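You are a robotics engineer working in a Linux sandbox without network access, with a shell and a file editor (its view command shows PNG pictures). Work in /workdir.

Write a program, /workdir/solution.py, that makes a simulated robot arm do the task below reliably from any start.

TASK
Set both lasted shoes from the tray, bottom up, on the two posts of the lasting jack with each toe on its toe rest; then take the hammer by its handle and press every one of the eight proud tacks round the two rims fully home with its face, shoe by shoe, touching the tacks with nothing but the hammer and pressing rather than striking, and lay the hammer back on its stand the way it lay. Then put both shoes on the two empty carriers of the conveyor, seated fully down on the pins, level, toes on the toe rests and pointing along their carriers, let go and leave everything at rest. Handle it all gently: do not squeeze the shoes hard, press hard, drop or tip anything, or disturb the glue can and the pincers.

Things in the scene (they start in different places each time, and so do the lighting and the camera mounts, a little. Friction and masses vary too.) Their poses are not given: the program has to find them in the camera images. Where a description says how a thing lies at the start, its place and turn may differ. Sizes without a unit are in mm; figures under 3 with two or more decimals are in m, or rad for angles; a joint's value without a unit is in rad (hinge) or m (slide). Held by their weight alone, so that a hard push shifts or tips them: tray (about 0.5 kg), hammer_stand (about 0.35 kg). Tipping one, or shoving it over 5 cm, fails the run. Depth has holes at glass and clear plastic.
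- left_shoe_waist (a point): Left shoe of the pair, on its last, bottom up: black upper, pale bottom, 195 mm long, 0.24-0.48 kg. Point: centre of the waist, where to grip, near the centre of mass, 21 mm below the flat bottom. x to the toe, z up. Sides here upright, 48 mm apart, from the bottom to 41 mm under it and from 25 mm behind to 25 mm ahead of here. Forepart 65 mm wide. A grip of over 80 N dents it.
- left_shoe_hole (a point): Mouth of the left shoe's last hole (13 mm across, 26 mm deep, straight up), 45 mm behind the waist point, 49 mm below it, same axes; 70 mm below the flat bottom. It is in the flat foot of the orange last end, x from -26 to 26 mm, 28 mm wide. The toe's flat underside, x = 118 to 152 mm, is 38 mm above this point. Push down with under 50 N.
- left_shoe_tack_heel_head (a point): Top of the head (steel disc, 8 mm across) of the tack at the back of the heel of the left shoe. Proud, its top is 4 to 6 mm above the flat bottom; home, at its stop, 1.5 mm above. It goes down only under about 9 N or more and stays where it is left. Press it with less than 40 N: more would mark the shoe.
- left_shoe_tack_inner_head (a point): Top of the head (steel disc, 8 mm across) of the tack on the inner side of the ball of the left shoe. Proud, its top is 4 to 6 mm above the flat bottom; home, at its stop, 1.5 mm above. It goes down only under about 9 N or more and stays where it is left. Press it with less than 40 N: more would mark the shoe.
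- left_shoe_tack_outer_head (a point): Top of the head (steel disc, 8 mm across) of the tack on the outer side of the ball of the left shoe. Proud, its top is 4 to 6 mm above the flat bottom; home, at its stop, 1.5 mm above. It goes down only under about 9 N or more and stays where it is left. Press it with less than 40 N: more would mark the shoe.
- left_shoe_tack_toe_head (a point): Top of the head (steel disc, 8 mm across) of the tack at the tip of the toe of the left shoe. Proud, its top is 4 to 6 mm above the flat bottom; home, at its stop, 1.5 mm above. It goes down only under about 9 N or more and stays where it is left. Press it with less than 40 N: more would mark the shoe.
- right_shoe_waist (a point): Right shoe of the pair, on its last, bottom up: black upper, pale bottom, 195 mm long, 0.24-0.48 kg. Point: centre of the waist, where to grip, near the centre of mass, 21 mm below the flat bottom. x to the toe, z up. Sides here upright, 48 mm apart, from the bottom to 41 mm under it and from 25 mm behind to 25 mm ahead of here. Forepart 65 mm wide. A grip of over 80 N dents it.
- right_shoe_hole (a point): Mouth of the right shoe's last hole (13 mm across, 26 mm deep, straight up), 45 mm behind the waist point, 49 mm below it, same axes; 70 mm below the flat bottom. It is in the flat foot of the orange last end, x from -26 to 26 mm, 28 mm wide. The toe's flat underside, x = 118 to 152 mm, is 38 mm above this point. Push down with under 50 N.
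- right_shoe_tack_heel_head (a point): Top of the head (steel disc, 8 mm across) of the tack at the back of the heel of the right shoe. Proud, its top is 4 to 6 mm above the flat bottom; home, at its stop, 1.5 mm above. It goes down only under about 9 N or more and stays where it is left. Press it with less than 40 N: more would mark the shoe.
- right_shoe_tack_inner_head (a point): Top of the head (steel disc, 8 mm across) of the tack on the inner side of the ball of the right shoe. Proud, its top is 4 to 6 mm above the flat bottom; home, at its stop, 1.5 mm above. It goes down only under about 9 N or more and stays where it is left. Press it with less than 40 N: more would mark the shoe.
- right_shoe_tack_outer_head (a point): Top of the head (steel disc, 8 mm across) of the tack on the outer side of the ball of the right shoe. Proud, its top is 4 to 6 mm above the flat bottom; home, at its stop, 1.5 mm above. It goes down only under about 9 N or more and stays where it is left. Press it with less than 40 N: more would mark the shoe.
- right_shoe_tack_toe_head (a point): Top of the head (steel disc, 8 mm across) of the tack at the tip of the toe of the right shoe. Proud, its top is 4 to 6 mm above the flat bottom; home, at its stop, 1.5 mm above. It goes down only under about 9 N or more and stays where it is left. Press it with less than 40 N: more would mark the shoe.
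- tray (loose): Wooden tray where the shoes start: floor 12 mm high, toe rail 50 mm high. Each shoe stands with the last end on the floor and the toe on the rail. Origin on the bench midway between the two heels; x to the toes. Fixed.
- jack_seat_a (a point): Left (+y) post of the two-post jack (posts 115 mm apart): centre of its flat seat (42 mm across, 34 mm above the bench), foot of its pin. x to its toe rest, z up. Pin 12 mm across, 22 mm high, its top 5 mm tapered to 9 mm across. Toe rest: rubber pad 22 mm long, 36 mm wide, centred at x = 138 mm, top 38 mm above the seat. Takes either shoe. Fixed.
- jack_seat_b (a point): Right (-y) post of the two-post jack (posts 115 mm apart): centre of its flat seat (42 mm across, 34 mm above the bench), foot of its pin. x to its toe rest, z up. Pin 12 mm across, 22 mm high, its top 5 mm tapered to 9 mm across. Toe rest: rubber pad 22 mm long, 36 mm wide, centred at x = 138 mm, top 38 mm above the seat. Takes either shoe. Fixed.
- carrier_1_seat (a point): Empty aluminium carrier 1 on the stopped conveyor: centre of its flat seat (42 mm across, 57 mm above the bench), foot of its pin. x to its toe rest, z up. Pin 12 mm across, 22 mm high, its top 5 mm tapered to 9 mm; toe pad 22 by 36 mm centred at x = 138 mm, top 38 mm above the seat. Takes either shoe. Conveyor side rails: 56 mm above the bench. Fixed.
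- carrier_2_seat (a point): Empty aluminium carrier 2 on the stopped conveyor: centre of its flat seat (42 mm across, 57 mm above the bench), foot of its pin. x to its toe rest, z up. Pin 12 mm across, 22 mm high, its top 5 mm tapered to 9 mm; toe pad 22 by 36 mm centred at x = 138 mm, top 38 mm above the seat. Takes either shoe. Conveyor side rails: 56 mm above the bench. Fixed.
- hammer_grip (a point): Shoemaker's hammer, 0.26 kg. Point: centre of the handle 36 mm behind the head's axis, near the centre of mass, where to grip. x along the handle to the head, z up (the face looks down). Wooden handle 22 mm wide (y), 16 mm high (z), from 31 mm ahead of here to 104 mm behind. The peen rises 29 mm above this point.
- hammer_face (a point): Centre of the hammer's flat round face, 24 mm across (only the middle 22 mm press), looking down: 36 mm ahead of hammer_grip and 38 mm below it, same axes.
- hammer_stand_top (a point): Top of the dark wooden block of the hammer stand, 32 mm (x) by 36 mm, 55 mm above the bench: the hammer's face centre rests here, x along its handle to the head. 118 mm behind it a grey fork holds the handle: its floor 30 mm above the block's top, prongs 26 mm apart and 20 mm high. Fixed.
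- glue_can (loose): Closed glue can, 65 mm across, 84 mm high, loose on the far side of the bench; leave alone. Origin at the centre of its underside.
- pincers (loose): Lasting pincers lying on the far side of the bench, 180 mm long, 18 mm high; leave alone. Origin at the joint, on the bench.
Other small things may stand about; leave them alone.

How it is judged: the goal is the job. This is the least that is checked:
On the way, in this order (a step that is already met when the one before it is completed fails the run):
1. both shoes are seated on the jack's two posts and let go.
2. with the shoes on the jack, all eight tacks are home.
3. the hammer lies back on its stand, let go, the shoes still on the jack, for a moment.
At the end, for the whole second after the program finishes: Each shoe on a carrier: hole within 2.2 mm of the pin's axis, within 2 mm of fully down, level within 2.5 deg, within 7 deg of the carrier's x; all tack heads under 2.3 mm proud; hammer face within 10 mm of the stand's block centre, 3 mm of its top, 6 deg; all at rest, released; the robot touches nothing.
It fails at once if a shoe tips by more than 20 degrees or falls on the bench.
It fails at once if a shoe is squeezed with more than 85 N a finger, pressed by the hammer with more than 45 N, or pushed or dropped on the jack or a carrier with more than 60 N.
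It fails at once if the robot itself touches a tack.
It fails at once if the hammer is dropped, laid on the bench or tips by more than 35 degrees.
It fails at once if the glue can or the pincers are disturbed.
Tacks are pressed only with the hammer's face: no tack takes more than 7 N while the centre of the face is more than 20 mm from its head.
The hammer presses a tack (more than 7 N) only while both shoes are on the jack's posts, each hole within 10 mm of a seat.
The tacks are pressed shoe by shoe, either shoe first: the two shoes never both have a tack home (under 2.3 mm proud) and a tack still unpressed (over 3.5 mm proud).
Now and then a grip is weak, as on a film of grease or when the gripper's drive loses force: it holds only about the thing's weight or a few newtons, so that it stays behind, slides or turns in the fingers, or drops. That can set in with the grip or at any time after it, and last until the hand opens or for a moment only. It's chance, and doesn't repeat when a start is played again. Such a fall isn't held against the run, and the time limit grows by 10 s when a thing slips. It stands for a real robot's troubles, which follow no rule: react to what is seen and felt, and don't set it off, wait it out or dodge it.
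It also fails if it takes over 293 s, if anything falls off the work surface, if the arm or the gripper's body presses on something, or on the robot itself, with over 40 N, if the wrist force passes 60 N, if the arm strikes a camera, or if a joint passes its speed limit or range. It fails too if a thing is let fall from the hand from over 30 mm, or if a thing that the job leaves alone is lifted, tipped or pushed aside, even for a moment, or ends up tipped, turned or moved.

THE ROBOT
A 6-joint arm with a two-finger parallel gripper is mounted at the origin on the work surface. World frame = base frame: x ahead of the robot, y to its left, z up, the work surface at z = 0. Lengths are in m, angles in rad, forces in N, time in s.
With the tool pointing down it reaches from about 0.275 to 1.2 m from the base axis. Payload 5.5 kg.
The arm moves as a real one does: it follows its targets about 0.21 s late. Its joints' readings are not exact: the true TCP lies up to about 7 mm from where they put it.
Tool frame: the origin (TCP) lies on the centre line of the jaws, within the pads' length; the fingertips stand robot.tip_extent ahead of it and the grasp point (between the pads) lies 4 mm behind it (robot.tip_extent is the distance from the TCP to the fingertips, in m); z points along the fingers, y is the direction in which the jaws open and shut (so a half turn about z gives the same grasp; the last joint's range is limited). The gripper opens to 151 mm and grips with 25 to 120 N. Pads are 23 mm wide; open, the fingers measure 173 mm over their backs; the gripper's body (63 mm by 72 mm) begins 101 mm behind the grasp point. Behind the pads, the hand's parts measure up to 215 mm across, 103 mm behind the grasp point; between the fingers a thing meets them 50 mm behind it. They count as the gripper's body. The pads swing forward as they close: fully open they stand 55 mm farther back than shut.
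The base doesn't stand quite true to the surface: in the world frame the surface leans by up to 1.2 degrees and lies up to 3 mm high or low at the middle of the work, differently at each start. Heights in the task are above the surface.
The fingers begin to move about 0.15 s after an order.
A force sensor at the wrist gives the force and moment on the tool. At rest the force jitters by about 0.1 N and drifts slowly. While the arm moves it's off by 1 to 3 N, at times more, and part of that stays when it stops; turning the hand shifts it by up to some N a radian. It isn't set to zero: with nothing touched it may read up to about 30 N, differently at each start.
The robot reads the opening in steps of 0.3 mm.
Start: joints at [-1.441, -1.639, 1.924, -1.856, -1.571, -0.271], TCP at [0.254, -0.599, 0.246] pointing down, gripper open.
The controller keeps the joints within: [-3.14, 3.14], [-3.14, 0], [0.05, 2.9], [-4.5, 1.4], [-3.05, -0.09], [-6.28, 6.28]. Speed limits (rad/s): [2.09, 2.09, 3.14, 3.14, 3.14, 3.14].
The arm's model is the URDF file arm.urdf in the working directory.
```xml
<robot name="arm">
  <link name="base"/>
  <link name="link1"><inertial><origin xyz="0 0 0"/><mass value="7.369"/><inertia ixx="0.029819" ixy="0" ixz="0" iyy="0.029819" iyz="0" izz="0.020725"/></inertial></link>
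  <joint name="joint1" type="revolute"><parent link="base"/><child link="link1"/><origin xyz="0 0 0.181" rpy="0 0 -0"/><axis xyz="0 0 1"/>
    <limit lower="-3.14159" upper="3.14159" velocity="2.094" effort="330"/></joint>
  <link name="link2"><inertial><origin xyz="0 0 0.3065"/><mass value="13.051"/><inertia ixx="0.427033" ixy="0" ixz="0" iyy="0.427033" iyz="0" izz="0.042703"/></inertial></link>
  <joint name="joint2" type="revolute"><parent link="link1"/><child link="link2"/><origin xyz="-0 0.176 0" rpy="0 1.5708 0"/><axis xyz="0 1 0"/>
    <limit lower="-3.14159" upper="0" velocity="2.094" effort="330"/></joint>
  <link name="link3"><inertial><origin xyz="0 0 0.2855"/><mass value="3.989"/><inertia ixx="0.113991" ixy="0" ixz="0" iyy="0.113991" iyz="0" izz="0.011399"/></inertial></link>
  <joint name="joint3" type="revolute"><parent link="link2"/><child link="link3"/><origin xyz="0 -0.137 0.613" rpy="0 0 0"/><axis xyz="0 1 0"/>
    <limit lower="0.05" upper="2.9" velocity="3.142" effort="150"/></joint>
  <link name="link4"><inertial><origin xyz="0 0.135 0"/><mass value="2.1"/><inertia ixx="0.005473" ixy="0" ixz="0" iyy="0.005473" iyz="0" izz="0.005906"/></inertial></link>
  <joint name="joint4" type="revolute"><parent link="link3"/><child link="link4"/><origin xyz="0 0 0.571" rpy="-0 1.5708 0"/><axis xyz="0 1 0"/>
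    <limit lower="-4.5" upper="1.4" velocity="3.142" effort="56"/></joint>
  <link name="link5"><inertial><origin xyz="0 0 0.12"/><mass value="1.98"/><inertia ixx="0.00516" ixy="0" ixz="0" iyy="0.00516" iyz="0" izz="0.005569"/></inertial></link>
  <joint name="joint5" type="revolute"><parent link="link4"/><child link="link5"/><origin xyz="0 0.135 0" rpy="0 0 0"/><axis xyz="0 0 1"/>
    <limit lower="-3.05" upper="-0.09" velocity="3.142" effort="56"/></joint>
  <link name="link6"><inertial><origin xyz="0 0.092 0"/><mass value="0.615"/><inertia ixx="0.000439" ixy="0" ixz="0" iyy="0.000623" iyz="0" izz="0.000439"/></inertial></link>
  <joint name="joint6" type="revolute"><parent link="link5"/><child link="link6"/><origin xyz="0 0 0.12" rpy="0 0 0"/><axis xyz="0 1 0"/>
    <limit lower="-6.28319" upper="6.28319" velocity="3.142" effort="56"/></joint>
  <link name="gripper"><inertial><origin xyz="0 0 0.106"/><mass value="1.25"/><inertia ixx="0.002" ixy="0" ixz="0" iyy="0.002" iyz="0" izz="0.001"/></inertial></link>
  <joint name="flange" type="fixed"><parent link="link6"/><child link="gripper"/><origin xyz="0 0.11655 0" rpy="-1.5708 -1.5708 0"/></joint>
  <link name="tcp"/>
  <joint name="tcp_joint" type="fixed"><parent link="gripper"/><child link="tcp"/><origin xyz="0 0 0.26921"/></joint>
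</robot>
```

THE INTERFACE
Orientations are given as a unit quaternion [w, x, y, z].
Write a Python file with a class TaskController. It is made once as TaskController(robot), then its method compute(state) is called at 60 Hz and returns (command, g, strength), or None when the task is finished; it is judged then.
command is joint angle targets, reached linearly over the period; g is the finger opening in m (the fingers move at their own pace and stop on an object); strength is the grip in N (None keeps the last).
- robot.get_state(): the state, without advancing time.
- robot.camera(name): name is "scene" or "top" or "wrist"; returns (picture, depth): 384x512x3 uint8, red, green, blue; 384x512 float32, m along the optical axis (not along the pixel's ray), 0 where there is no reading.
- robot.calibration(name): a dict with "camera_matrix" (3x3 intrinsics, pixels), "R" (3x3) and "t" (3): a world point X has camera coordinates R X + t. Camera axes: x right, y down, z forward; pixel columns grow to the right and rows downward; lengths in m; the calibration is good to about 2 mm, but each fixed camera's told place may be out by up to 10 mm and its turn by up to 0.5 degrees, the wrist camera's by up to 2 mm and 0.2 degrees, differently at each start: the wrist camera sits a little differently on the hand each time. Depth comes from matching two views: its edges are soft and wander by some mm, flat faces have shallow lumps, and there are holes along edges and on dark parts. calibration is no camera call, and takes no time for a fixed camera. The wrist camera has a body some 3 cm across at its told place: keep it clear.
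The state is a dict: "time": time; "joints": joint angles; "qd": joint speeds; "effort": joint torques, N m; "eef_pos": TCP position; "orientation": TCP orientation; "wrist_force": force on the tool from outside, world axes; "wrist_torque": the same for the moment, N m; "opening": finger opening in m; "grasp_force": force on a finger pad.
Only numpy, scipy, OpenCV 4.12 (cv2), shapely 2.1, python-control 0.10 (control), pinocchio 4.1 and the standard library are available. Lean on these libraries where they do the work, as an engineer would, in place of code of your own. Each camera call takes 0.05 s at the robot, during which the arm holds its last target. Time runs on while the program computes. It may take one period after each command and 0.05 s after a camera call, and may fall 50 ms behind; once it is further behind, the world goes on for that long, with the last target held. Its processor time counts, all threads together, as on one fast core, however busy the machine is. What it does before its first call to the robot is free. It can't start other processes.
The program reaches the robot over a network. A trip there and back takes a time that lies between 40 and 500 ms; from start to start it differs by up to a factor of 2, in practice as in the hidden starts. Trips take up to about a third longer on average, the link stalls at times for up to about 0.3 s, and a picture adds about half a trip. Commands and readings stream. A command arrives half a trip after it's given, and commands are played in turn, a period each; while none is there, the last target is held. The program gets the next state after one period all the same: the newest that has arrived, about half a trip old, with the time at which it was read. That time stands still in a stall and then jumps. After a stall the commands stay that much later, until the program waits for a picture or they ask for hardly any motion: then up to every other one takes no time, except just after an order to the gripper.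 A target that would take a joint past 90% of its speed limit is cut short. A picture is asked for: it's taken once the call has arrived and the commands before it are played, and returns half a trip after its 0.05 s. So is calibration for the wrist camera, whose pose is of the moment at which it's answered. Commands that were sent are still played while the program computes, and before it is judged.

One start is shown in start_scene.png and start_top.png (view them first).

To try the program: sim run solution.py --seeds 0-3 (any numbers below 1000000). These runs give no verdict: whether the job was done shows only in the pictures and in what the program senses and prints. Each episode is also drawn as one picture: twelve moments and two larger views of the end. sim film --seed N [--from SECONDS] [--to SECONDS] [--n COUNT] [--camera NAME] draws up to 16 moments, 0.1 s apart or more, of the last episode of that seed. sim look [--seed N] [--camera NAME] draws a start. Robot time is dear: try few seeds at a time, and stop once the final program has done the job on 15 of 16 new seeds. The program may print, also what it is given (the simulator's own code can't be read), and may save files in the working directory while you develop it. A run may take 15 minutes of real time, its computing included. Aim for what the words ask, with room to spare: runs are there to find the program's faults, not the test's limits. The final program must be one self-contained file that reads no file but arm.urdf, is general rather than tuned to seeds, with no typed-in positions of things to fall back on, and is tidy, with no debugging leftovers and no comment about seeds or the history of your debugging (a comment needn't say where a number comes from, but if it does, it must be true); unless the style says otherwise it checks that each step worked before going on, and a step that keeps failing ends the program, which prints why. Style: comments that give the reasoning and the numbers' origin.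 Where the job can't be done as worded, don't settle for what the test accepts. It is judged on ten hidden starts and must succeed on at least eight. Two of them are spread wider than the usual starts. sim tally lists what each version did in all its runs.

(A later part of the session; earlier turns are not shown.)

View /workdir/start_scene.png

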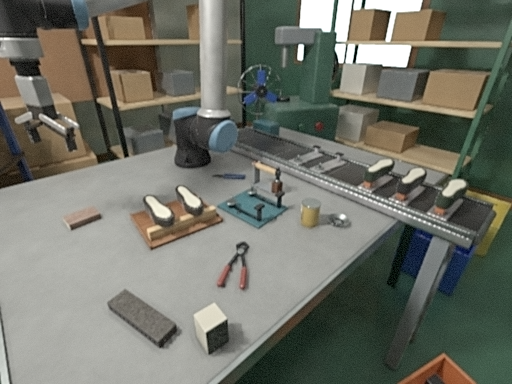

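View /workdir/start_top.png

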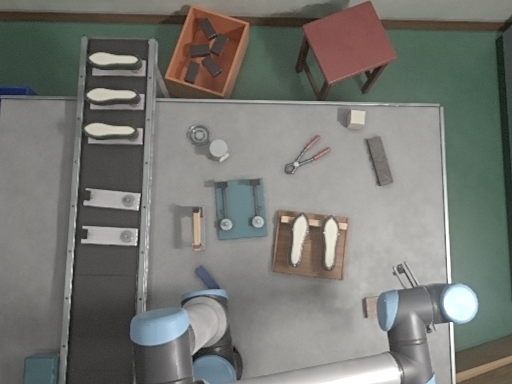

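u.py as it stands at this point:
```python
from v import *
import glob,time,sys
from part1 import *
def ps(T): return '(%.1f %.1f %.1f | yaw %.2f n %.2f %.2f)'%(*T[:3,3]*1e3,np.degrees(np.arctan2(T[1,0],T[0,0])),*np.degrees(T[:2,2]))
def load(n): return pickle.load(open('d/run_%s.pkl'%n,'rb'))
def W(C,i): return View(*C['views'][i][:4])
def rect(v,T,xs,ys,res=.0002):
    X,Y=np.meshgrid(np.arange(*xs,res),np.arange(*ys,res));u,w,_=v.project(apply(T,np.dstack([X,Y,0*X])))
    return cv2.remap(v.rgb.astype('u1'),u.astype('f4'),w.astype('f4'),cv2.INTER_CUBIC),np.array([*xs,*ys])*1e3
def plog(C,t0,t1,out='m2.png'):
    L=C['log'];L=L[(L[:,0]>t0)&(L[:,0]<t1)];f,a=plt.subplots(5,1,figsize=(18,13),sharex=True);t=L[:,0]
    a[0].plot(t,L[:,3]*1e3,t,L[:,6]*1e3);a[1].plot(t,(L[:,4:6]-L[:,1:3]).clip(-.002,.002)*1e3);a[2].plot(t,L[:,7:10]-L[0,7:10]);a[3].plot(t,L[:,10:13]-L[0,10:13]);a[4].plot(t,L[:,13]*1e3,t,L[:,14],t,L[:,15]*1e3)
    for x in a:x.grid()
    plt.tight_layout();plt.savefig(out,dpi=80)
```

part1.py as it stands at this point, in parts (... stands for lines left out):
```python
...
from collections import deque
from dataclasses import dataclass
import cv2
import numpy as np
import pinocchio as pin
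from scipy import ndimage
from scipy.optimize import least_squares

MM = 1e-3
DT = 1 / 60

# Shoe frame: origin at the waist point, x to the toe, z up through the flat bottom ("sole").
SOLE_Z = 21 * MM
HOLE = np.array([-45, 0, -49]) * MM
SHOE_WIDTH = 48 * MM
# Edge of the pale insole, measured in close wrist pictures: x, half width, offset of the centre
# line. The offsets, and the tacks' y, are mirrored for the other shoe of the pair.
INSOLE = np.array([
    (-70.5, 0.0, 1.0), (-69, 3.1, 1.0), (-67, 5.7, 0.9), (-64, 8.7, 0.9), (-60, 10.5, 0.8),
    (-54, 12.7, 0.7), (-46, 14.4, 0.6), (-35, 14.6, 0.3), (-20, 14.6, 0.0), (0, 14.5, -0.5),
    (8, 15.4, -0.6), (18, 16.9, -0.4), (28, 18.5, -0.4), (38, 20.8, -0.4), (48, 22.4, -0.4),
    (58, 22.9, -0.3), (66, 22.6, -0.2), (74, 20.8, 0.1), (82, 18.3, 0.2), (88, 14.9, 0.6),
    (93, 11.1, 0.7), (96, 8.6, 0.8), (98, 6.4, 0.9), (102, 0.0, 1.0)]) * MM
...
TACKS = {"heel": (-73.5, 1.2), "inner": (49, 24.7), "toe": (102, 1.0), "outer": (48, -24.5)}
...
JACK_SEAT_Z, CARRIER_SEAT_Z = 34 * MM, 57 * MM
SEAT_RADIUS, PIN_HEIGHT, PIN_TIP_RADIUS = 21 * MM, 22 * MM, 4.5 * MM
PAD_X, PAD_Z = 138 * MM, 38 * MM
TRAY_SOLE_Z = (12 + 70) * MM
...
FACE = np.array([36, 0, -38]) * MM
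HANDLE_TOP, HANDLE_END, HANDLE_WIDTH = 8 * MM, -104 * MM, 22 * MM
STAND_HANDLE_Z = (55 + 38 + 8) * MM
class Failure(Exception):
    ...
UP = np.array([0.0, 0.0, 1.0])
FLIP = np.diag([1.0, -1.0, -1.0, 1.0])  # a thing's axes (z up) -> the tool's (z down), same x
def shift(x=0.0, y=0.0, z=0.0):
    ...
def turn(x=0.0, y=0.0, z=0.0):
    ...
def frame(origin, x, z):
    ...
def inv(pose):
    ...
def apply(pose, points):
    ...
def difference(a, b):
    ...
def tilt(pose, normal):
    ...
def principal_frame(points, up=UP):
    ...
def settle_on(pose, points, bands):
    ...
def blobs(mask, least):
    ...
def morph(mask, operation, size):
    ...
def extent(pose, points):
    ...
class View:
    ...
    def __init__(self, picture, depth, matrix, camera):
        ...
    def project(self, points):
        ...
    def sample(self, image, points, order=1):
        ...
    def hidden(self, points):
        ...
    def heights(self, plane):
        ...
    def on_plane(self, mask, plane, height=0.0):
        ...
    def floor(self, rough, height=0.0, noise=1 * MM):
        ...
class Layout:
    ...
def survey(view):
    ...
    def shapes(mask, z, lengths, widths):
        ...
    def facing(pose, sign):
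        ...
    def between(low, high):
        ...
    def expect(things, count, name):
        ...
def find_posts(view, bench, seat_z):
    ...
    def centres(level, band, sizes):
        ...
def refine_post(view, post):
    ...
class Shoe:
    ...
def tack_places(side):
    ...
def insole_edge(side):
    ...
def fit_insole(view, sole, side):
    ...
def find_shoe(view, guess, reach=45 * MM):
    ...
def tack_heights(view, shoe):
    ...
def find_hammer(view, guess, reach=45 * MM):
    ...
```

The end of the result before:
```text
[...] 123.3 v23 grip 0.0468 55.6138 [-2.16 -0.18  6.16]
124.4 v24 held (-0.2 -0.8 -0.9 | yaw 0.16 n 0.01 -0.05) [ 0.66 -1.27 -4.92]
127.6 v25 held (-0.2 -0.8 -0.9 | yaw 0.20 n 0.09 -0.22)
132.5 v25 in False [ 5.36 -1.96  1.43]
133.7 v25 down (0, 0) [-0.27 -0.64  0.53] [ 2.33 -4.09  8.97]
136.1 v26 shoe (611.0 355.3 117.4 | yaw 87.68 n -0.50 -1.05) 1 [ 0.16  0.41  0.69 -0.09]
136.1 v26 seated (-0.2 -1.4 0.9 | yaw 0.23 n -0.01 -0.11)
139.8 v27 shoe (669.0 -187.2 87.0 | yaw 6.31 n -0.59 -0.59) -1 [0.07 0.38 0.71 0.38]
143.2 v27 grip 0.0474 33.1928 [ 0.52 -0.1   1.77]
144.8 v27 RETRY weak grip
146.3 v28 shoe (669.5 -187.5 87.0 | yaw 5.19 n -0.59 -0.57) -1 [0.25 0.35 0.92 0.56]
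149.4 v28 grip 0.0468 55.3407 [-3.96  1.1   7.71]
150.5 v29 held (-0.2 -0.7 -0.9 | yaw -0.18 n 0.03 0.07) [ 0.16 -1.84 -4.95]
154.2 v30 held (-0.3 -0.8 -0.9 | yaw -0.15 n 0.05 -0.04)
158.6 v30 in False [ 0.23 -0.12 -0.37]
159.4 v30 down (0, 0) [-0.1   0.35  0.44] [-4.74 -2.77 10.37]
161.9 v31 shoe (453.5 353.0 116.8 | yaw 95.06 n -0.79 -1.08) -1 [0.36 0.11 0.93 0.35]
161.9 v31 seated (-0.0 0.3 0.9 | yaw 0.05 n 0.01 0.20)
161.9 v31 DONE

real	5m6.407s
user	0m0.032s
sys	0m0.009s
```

```bash
cd /workdir; python - <<'E'
from u import *
C=load('ea3c8');plog(C,53,74)
L=C['log'];f,a=plt.subplots(2,1,figsize=(18,8));a[0].plot(L[:,0],L[:,14]);K=L[(L[:,0]>12.5)&(L[:,0]<18)];a[1].plot(K[:,0],K[:,14],K[:,0],K[:,9]*5,K[:,0],K[:,11]*50);plt.savefig('m.png',dpi=80)
E
```

View /workdir/m2.png

View /workdir/m.png

View /workdir/pics/film_22_2.png

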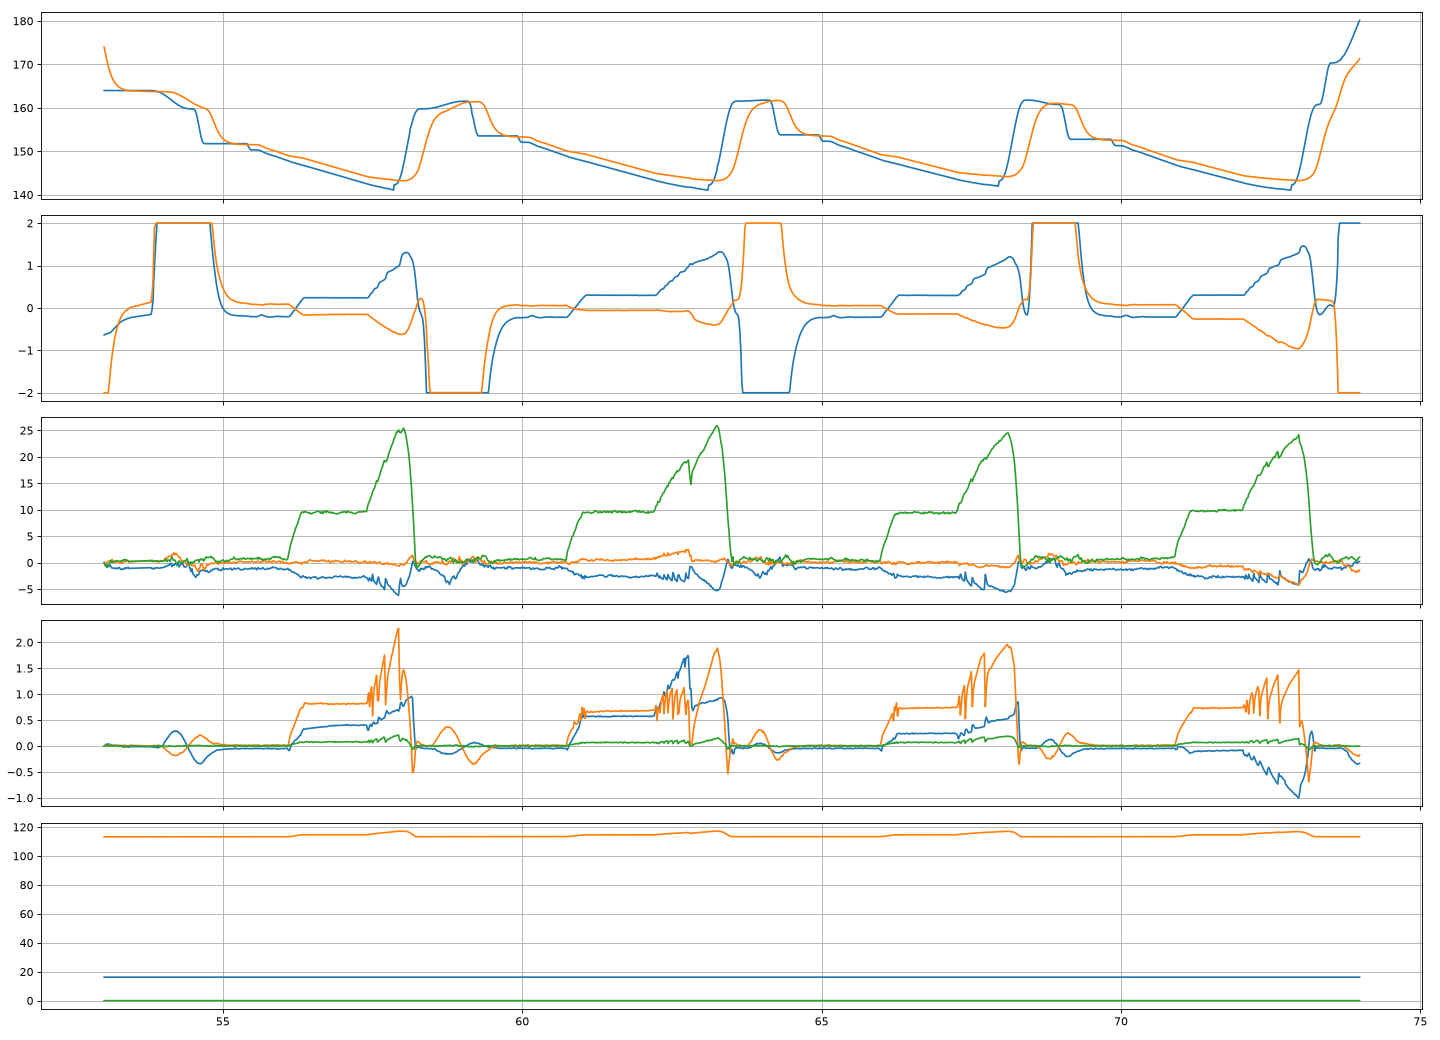

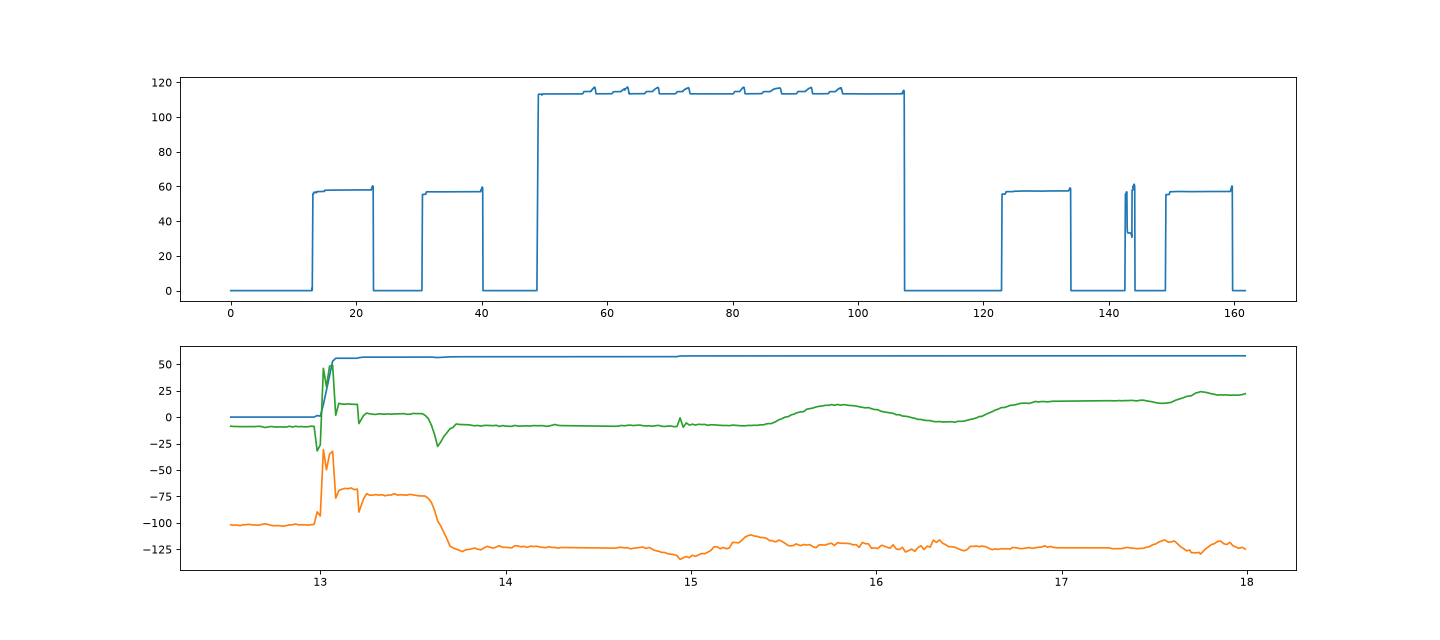

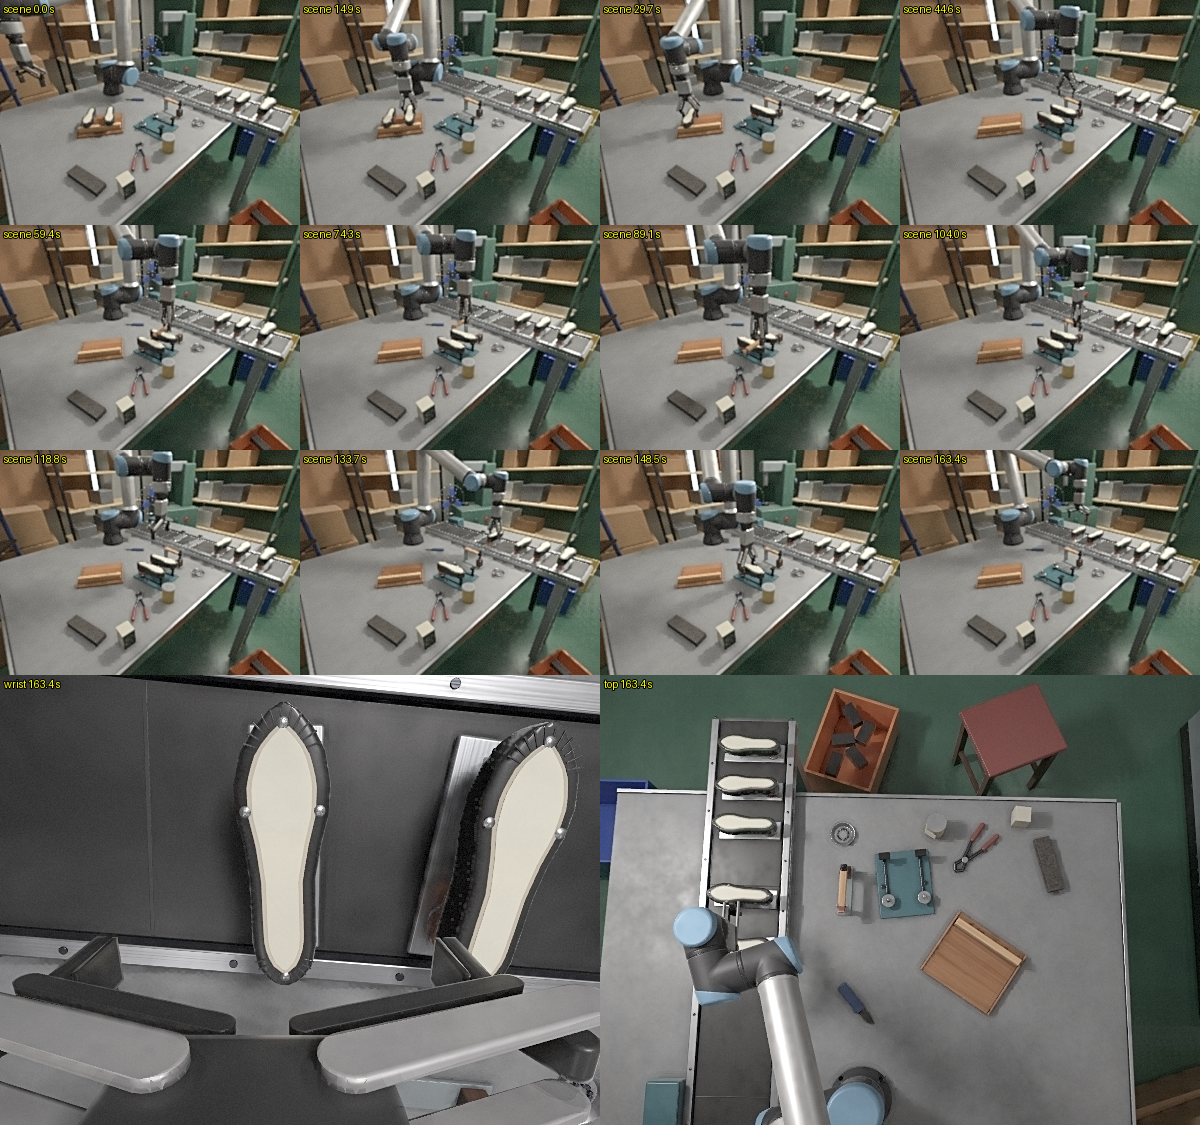

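```bash
cd /workdir; sed -i 's/^SOLE_Z = 21 \* MM/SOLE_Z = 21.9 * MM  # 21 mm as described; a seated shoe measures 0.9 mm more/' part1.py; cat part1.py part2.py dbg.py > dev.py; time sim run dev.py --seeds 3-8
cat > ev.py <<'E'
from u import *
import os
for n in sys.argv[1:]:
    C=load(n);L=C['log'];g=L[:,15]==0;e=np.flatnonzero(np.diff(g.astype(int)));print('==',n,L[-1,0])
    for a,b in zip(e[::2],list(e[1::2])+[len(L)]):
        K=L[a:b];f=K[:,14];k=np.argmax(f>.9*f.max());w=np.flatnonzero(f[k:]<.85*np.median(f[k:k+8]))
        print('  grip %.1f for %.1f'%(K[0,0],K[-1,0]-K[0,0]),'WEAK at +%.2f for %.2f min %.0f'%(K[k+w[0],0]-K[k,0],K[k+w[-1],0]-K[k+w[0],0],f[k:].min()) if len(w) else '')
    for s in C['notes']:
        if any(k in s for k in ('RETRY','DROP','WEAK','seated','Trace','DONE','held','lay')): print('    ',s)
E
```

```bash
cd /workdir; cat > pp.py <<'E'
from u import *
import re
items=[]
for n in sys.argv[1:]:
    C=load(n)
    for s in C['notes']:
        if ' post ' in s:
            i=int(s.split()[1][1:]);x=[float(k) for k in re.findall(r'-?\d+\.\d+',s)][1:7]
            if x[2]>50: items.append((n,C,i,frame(np.array(x[:3])*1e-3,[np.cos(np.radians(x[3])),np.sin(np.radians(x[3])),0],np.r_[np.radians(x[4:6]),1])))
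items=items[:14];f,a=plt.subplots(4,7,figsize=(24,14));a=a.flat;th=np.linspace(0,6.3,60)
for k,(n,C,i,g) in enumerate(items):
    v=W(C,i);p=refine_post(v,g)
    for j,(z,r,e) in enumerate(((0,21,.033),(.022,4.5,.012))):
        ax=a[k//7*14+k%7+7*j];I,e=rect(v,p@shift(z=z),(-e,e),(-e,e),.0001);ax.imshow(I,extent=e,origin='lower');ax.plot(r*np.cos(th),r*np.sin(th),'r',lw=.6);ax.set_title('%s %d'%(n,i))
plt.tight_layout();plt.savefig('m.png',dpi=80)
E
N=$(ls -tr d/run*.txt | tail -7 | sed 's/.*run_//;s/.txt//'); python pp.py $N; python ev.py $N
```

View /workdir/m.png

```text
seed 3: ran (154.3 s, 1.73 s of it while the program computed)
  peaks (forces smoothed over 0.04 s; joint_speed as a share of its limit): {'wrist_N': 39.97, 'joint_speed': 0.78}
  printed:
    d/run_e3627
seed 4: ran (58.09 s, 1.02 s of it while the program computed)
  peaks (forces smoothed over 0.04 s; joint_speed as a share of its limit): {'wrist_N': 8.21, 'joint_speed': 0.44}
  printed:
    Stopped at 56.4 s: a shoe could not be seated
    d/run_32072
seed 5: ran (85.99 s, 1.23 s of it while the program computed)
  peaks (forces smoothed over 0.04 s; joint_speed as a share of its limit): {'wrist_N': 22.61, 'joint_speed': 0.68}
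  printed:
    Stopped at 84.3 s: no shoe where one should be
    d/run_08454
seed 6: ran (156.87 s, 1.89 s of it while the program computed)
  peaks (forces smoothed over 0.04 s; joint_speed as a share of its limit): {'wrist_N': 23.33, 'joint_speed': 0.76}
  printed:
    d/run_80d54
seed 7: ran (161.27 s, 2.02 s of it while the program computed)
  peaks (forces smoothed over 0.04 s; joint_speed as a share of its limit): {'wrist_N': 28.2, 'joint_speed': 0.75}
  printed:
    d/run_a1c83
seed 8: ran (139.82 s, 1.58 s of it while the program computed)
  peaks (forces smoothed over 0.04 s; joint_speed as a share of its limit): {'wrist_N': 25.11, 'joint_speed': 0.73}
  printed:
    Stopped at 138.1 s: no shoe where one should be
    d/run_22c74
seed 3 drawn, picture: /workdir/pics/film_28_3.png
seed 4 drawn, picture: /workdir/pics/film_28_4.png
seed 5 drawn, picture: /workdir/pics/film_28_5.png
seed 6 drawn, picture: /workdir/pics/film_28_6.png
seed 7 drawn, picture: /workdir/pics/film_28_7.png
seed 8 drawn, picture: /workdir/pics/film_28_8.png
6 run

real	6m34.102s
user	0m0.033s
sys	0m0.007s
```

```text
== ea3c8 161.7333
  grip 12.9 for 9.5 
  grip 30.4 for 9.5 
  grip 48.8 for 58.3 
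  grip 122.8 for 10.8 
  grip 142.5 for 1.3 WEAK at +0.27 for 0.78 min 31
  grip 148.9 for 10.5 
     14.5 v5 held (-0.9 -0.8 -3.8 | yaw 0.92 n 3.39 0.05) [-0.08  0.04 -4.37]
     17.2 v6 held (-1.3 -0.8 -5.5 | yaw 0.92 n 4.85 -0.02)
     24.9 v7 seated (0.4 -0.5 0.8 | yaw 0.14 n 0.07 0.04)
     32.0 v9 held (-0.3 -0.7 -0.9 | yaw -0.24 n 0.11 0.06) [ 0.06  0.23 -4.63]
     34.8 v10 held (-0.2 -0.7 -1.0 | yaw -0.29 n 0.10 0.12)
     42.4 v11 seated (0.2 0.3 0.9 | yaw 0.06 n -0.00 0.00)
     50.4 v13 held (-0.3 0.7 -1.6 | yaw -0.28 n 0.08 0.17) [-0.4   0.05 -2.56]
     53.6 v14 hammer held (0.1 -0.3 -1.5 | yaw -0.43 n 0.03 0.21)
     75.3 v15 hammer held (0.1 -0.4 -1.5 | yaw -0.46 n 0.01 -0.15)
     77.5 v16 hammer held (-0.3 -0.3 -1.5 | yaw -0.48 n 0.02 0.03)
     99.6 v17 hammer held (0.1 -0.4 -1.5 | yaw -0.49 n -0.03 -0.12)
     102.3 v18 hammer held (-0.4 -0.0 -1.5 | yaw -0.17 n 0.02 -0.11)
     107.1 v18 lay -0.3286 [-0.86 -0.06  5.4 ]
     124.4 v24 held (-0.2 -0.8 -0.9 | yaw 0.16 n 0.01 -0.05) [ 0.66 -1.27 -4.92]
     127.6 v25 held (-0.2 -0.8 -0.9 | yaw 0.20 n 0.09 -0.22)
     136.1 v26 seated (-0.2 -1.4 0.9 | yaw 0.23 n -0.01 -0.11)
     144.8 v27 RETRY weak grip
     150.5 v29 held (-0.2 -0.7 -0.9 | yaw -0.18 n 0.03 0.07) [ 0.16 -1.84 -4.95]
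     154.2 v30 held (-0.3 -0.8 -0.9 | yaw -0.15 n 0.05 -0.04)
     161.9 v31 seated (-0.0 0.3 0.9 | yaw 0.05 n 0.01 0.20)
     161.9 v31 DONE
== 32072 56.4333
  grip 13.4 for 3.2 
  grip 21.9 for 3.2 
  grip 30.4 for 0.7 WEAK at +0.22 for 0.35 min 14
  grip 36.4 for 0.7 WEAK at +0.18 for 0.37 min 8
  grip 42.4 for 3.2 
  grip 50.9 for 3.2 
     17.6 v5 RETRY no shoe where one should be
     26.1 v7 RETRY no shoe where one should be
     32.1 v8 RETRY weak grip
     38.1 v9 RETRY weak grip
     46.6 v11 RETRY no shoe where one should be
     55.0 v13 RETRY no shoe where one should be
== 08454 84.2583
  grip 13.7 for 11.0 
  grip 33.2 for 11.1 WEAK at +0.25 for 0.81 min 34
  grip 53.8 for 30.5 
     15.4 v5 held (0.2 -0.9 -0.9 | yaw -0.33 n -0.00 0.09) [-0.37  0.08 -3.21]
     18.3 v6 held (0.2 -0.8 -0.9 | yaw -0.40 n 0.00 0.06)
     27.4 v7 seated (0.4 0.7 0.1 | yaw 0.04 n -0.04 -0.15)
     35.2 v9 held (-0.0 -0.9 -2.8 | yaw 0.93 n 0.03 -0.09) [-0.2   0.27 -4.79]
     38.1 v10 held (0.0 -0.9 -2.9 | yaw 0.89 n -0.00 -0.02)
     47.0 v11 seated (0.4 -0.3 -0.0 | yaw 0.20 n -0.04 -0.27)
     55.6 v13 held (-0.4 0.4 -1.6 | yaw -0.35 n 0.30 0.37) [ 0.18 -0.04 -2.7 ]
     58.8 v14 hammer held (-0.4 -0.4 -1.4 | yaw -0.12 n 0.22 0.17)
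     82.2 v15 hammer held (-0.4 -0.4 -1.4 | yaw -0.19 n 0.16 0.02)
     84.5 v16 hammer held (-0.3 -0.5 -1.4 | yaw -0.20 n 0.17 0.28)
== e3627 152.65
  grip 12.8 for 10.0 
  grip 30.8 for 9.9 
  grip 49.8 for 55.4 
  grip 121.0 for 10.2 
  grip 139.9 for 10.4 
     14.3 v5 held (-0.1 -0.3 -0.9 | yaw 0.16 n 0.02 -0.05) [ 0.15  0.24 -3.19]
     17.0 v6 held (-0.1 -0.3 -0.9 | yaw 0.15 n 0.00 0.00)
     25.2 v7 seated (-0.1 0.4 0.1 | yaw 0.91 n 0.01 -0.33)
     32.4 v9 held (0.1 -0.2 -0.8 | yaw -0.30 n 0.08 0.14) [-0.01  0.46 -4.5 ]
     35.1 v10 held (0.2 -0.2 -0.8 | yaw -0.30 n 0.06 0.01)
     43.2 v11 seated (0.1 0.5 0.0 | yaw 0.21 n -0.02 -0.02)
     51.5 v13 held (-0.4 -0.5 -1.4 | yaw -0.38 n 0.07 0.66) [-0.1  -0.   -2.48]
     54.6 v14 hammer held (-0.4 -0.1 -1.4 | yaw 0.01 n 0.05 0.36)
     75.2 v15 hammer held (-0.4 -0.1 -1.4 | yaw -0.12 n 0.01 0.33)
     77.3 v16 hammer held (-0.4 -0.0 -1.4 | yaw -0.04 n -0.01 -0.05)
     97.8 v17 hammer held (-0.4 0.1 -1.4 | yaw 0.10 n -0.05 0.11)
     100.4 v18 hammer held (-0.4 -0.8 -1.4 | yaw -0.53 n -0.00 0.36)
     105.2 v18 lay -0.2133 [-1.06 -0.07  5.49]
     122.5 v24 held (0.0 -0.3 -0.9 | yaw 0.14 n -0.04 -0.12) [ 2.21 -1.26 -3.81]
     125.6 v25 held (-0.0 -0.5 -0.9 | yaw 0.15 n 0.07 -0.03)
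     133.7 v26 seated (0.2 0.2 -0.1 | yaw -0.25 n -0.01 -0.53)
     141.5 v28 held (0.2 -0.2 -0.8 | yaw -0.32 n -0.02 0.05) [ 2.03 -0.99 -4.77]
     145.1 v29 held (0.2 -0.3 -0.8 | yaw -0.35 n 0.05 0.03)
     152.8 v30 seated (0.2 1.3 -0.2 | yaw -0.01 n 0.01 -0.21)
     152.8 v30 DONE
== 80d54 155.2417
  grip 12.8 for 10.1 
  grip 30.8 for 11.6 
  grip 51.3 for 55.6 
  grip 122.3 for 9.7 
  grip 140.5 for 12.5 
     14.2 v5 held (0.0 -0.9 -0.7 | yaw -0.31 n 0.04 -0.03) [ 0.25 -0.   -3.39]
     16.8 v6 held (0.0 -0.9 -0.7 | yaw -0.28 n 0.03 0.01)
     25.3 v7 seated (0.6 0.9 0.0 | yaw -0.05 n -0.09 0.05)
     32.3 v9 held (-0.0 -0.9 -0.7 | yaw 0.21 n 0.03 -0.08) [-0.2   0.05 -4.3 ]
     35.0 v10 held (0.0 -1.0 -0.7 | yaw 0.24 n 0.04 -0.13)
     44.8 v11 seated (0.7 -0.6 0.1 | yaw 0.15 n -0.10 0.00)
     52.9 v13 held (-0.3 0.6 -1.4 | yaw -0.25 n -0.02 0.33) [-0.32  0.32 -2.76]
     56.0 v14 hammer held (-0.4 -0.0 -1.4 | yaw -0.18 n -0.02 -0.00)
     76.6 v15 hammer held (-0.3 -0.1 -1.4 | yaw -0.09 n -0.01 0.55)
     78.7 v16 hammer held (-0.3 -0.2 -1.4 | yaw -0.25 n -0.02 0.26)
     99.7 v17 hammer held (0.1 -0.0 -1.4 | yaw -0.14 n -0.03 0.12)
     102.3 v18 hammer held (-0.3 -0.1 -1.4 | yaw -0.20 n -0.03 0.24)
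     106.9 v18 lay -0.1742 [-1.11 -0.01  5.21]
     123.8 v24 held (-0.0 -1.0 -0.5 | yaw -0.26 n 0.05 0.18) [ 1.33 -1.12 -3.7 ]
     126.7 v25 held (0.0 -0.8 -0.6 | yaw -0.30 n 0.13 0.03)
     134.5 v26 seated (0.6 0.5 -0.1 | yaw 0.12 n -0.02 0.19)
     142.0 v28 held (0.1 -1.0 -0.6 | yaw 0.19 n -0.05 -0.08) [ 1.38 -0.55 -4.56]
     145.4 v29 held (0.1 -0.8 -0.6 | yaw 0.12 n 0.06 -0.20)
     155.4 v30 seated (0.7 -0.9 0.1 | yaw 0.19 n -0.04 0.03)
     155.4 v30 DONE
== a1c83 159.5833
  grip 13.5 for 10.3 
  grip 32.2 for 10.2 
  grip 51.9 for 59.9 
  grip 127.3 for 10.2 
  grip 146.1 for 11.1 
     15.1 v5 held (0.2 0.2 -0.9 | yaw -0.27 n 0.03 -0.10) [-0.2  -0.77 -4.14]
     18.0 v6 held (0.1 0.2 -1.0 | yaw -0.27 n -0.02 -0.05)
     26.4 v7 seated (-0.1 0.3 -0.2 | yaw 0.17 n -0.05 0.05)
     33.8 v9 held (-0.1 0.1 -0.9 | yaw 0.21 n 0.04 -0.05) [ 0.17 -0.14 -4.03]
     36.7 v10 held (-0.1 0.1 -0.9 | yaw 0.22 n 0.05 -0.03)
     45.2 v11 seated (0.1 -0.3 0.1 | yaw 0.03 n -0.02 -0.17)
     53.6 v13 held (-1.4 -0.4 -1.6 | yaw -0.32 n -0.06 -0.16) [-0.34  0.09 -2.63]
     56.9 v14 hammer held (-1.4 -0.4 -1.6 | yaw -0.50 n -0.06 -0.02)
     79.5 v15 hammer held (-1.4 -0.3 -1.6 | yaw -0.47 n -0.09 0.45)
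     81.7 v16 hammer held (-1.4 -0.2 -1.6 | yaw -0.30 n -0.10 0.34)
     103.8 v17 hammer held (-1.4 -0.2 -1.6 | yaw -0.49 n -0.10 0.13)
     106.5 v18 hammer held (-1.4 -0.3 -1.7 | yaw -0.44 n -0.05 0.45)
     111.8 v18 lay -0.4620 [-0.99 -0.04  5.7 ]
     128.9 v24 held (0.2 0.2 -1.0 | yaw -0.34 n -0.01 -0.11) [ 0.86 -0.01 -4.34]
     131.9 v25 held (0.1 0.2 -1.0 | yaw -0.34 n 0.01 -0.15)
     140.1 v26 seated (0.1 0.7 -0.1 | yaw 0.03 n 0.01 0.11)
     147.7 v28 held (-0.0 0.0 -1.0 | yaw 0.18 n 0.00 0.04) [ 0.04 -0.32 -4.35]
     151.1 v29 held (-0.1 -0.0 -1.0 | yaw 0.15 n 0.03 0.03)
     159.8 v30 seated (0.1 -0.2 -0.3 | yaw -0.16 n 0.00 -0.07)
     159.8 v30 DONE
== 22c74 138.1167
  grip 13.4 for 10.2 
  grip 31.9 for 0.7 WEAK at +0.18 for 0.33 min 21
  grip 38.0 for 10.4 
  grip 57.6 for 60.5 
  grip 133.7 for 4.4 
     15.1 v5 held (-0.1 0.1 -1.0 | yaw -0.24 n 0.06 0.13) [-0.17  0.21 -4.33]
     17.8 v6 held (-0.2 0.1 -1.0 | yaw -0.23 n 0.06 0.10)
     26.3 v7 seated (0.2 0.6 -0.1 | yaw 0.04 n -0.04 -0.04)
     33.5 v8 RETRY weak grip
     39.7 v10 held (-0.2 0.1 -1.0 | yaw 0.15 n 0.04 0.09) [-0.23  0.03 -4.69]
     42.4 v11 held (-0.2 0.0 -1.0 | yaw 0.17 n 0.04 0.09)
     50.9 v12 seated (0.3 -0.2 0.2 | yaw 0.01 n -0.01 -0.30)
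     59.4 v14 held (-0.4 -0.7 -1.6 | yaw -0.62 n 0.04 -0.36) [ 0.43  0.31 -2.72]
     62.6 v15 hammer held (-0.4 -0.3 -1.7 | yaw -0.32 n 0.05 -0.14)
     85.1 v16 hammer held (-0.3 -0.4 -1.7 | yaw -0.42 n 0.04 0.07)
     87.3 v17 hammer held (0.1 -0.3 -1.7 | yaw -0.34 n 0.09 0.10)
     110.1 v18 hammer held (0.1 -0.2 -1.6 | yaw -0.28 n 0.02 -0.18)
     112.8 v19 hammer held (0.1 -0.8 -1.6 | yaw -0.68 n -0.02 0.08)
     118.2 v19 lay -0.3450 [-1.55 -0.16  5.25]
     135.4 v25 held (-0.2 0.0 -1.0 | yaw -0.21 n 0.07 0.15) [ 0.42 -0.13 -4.58]
```

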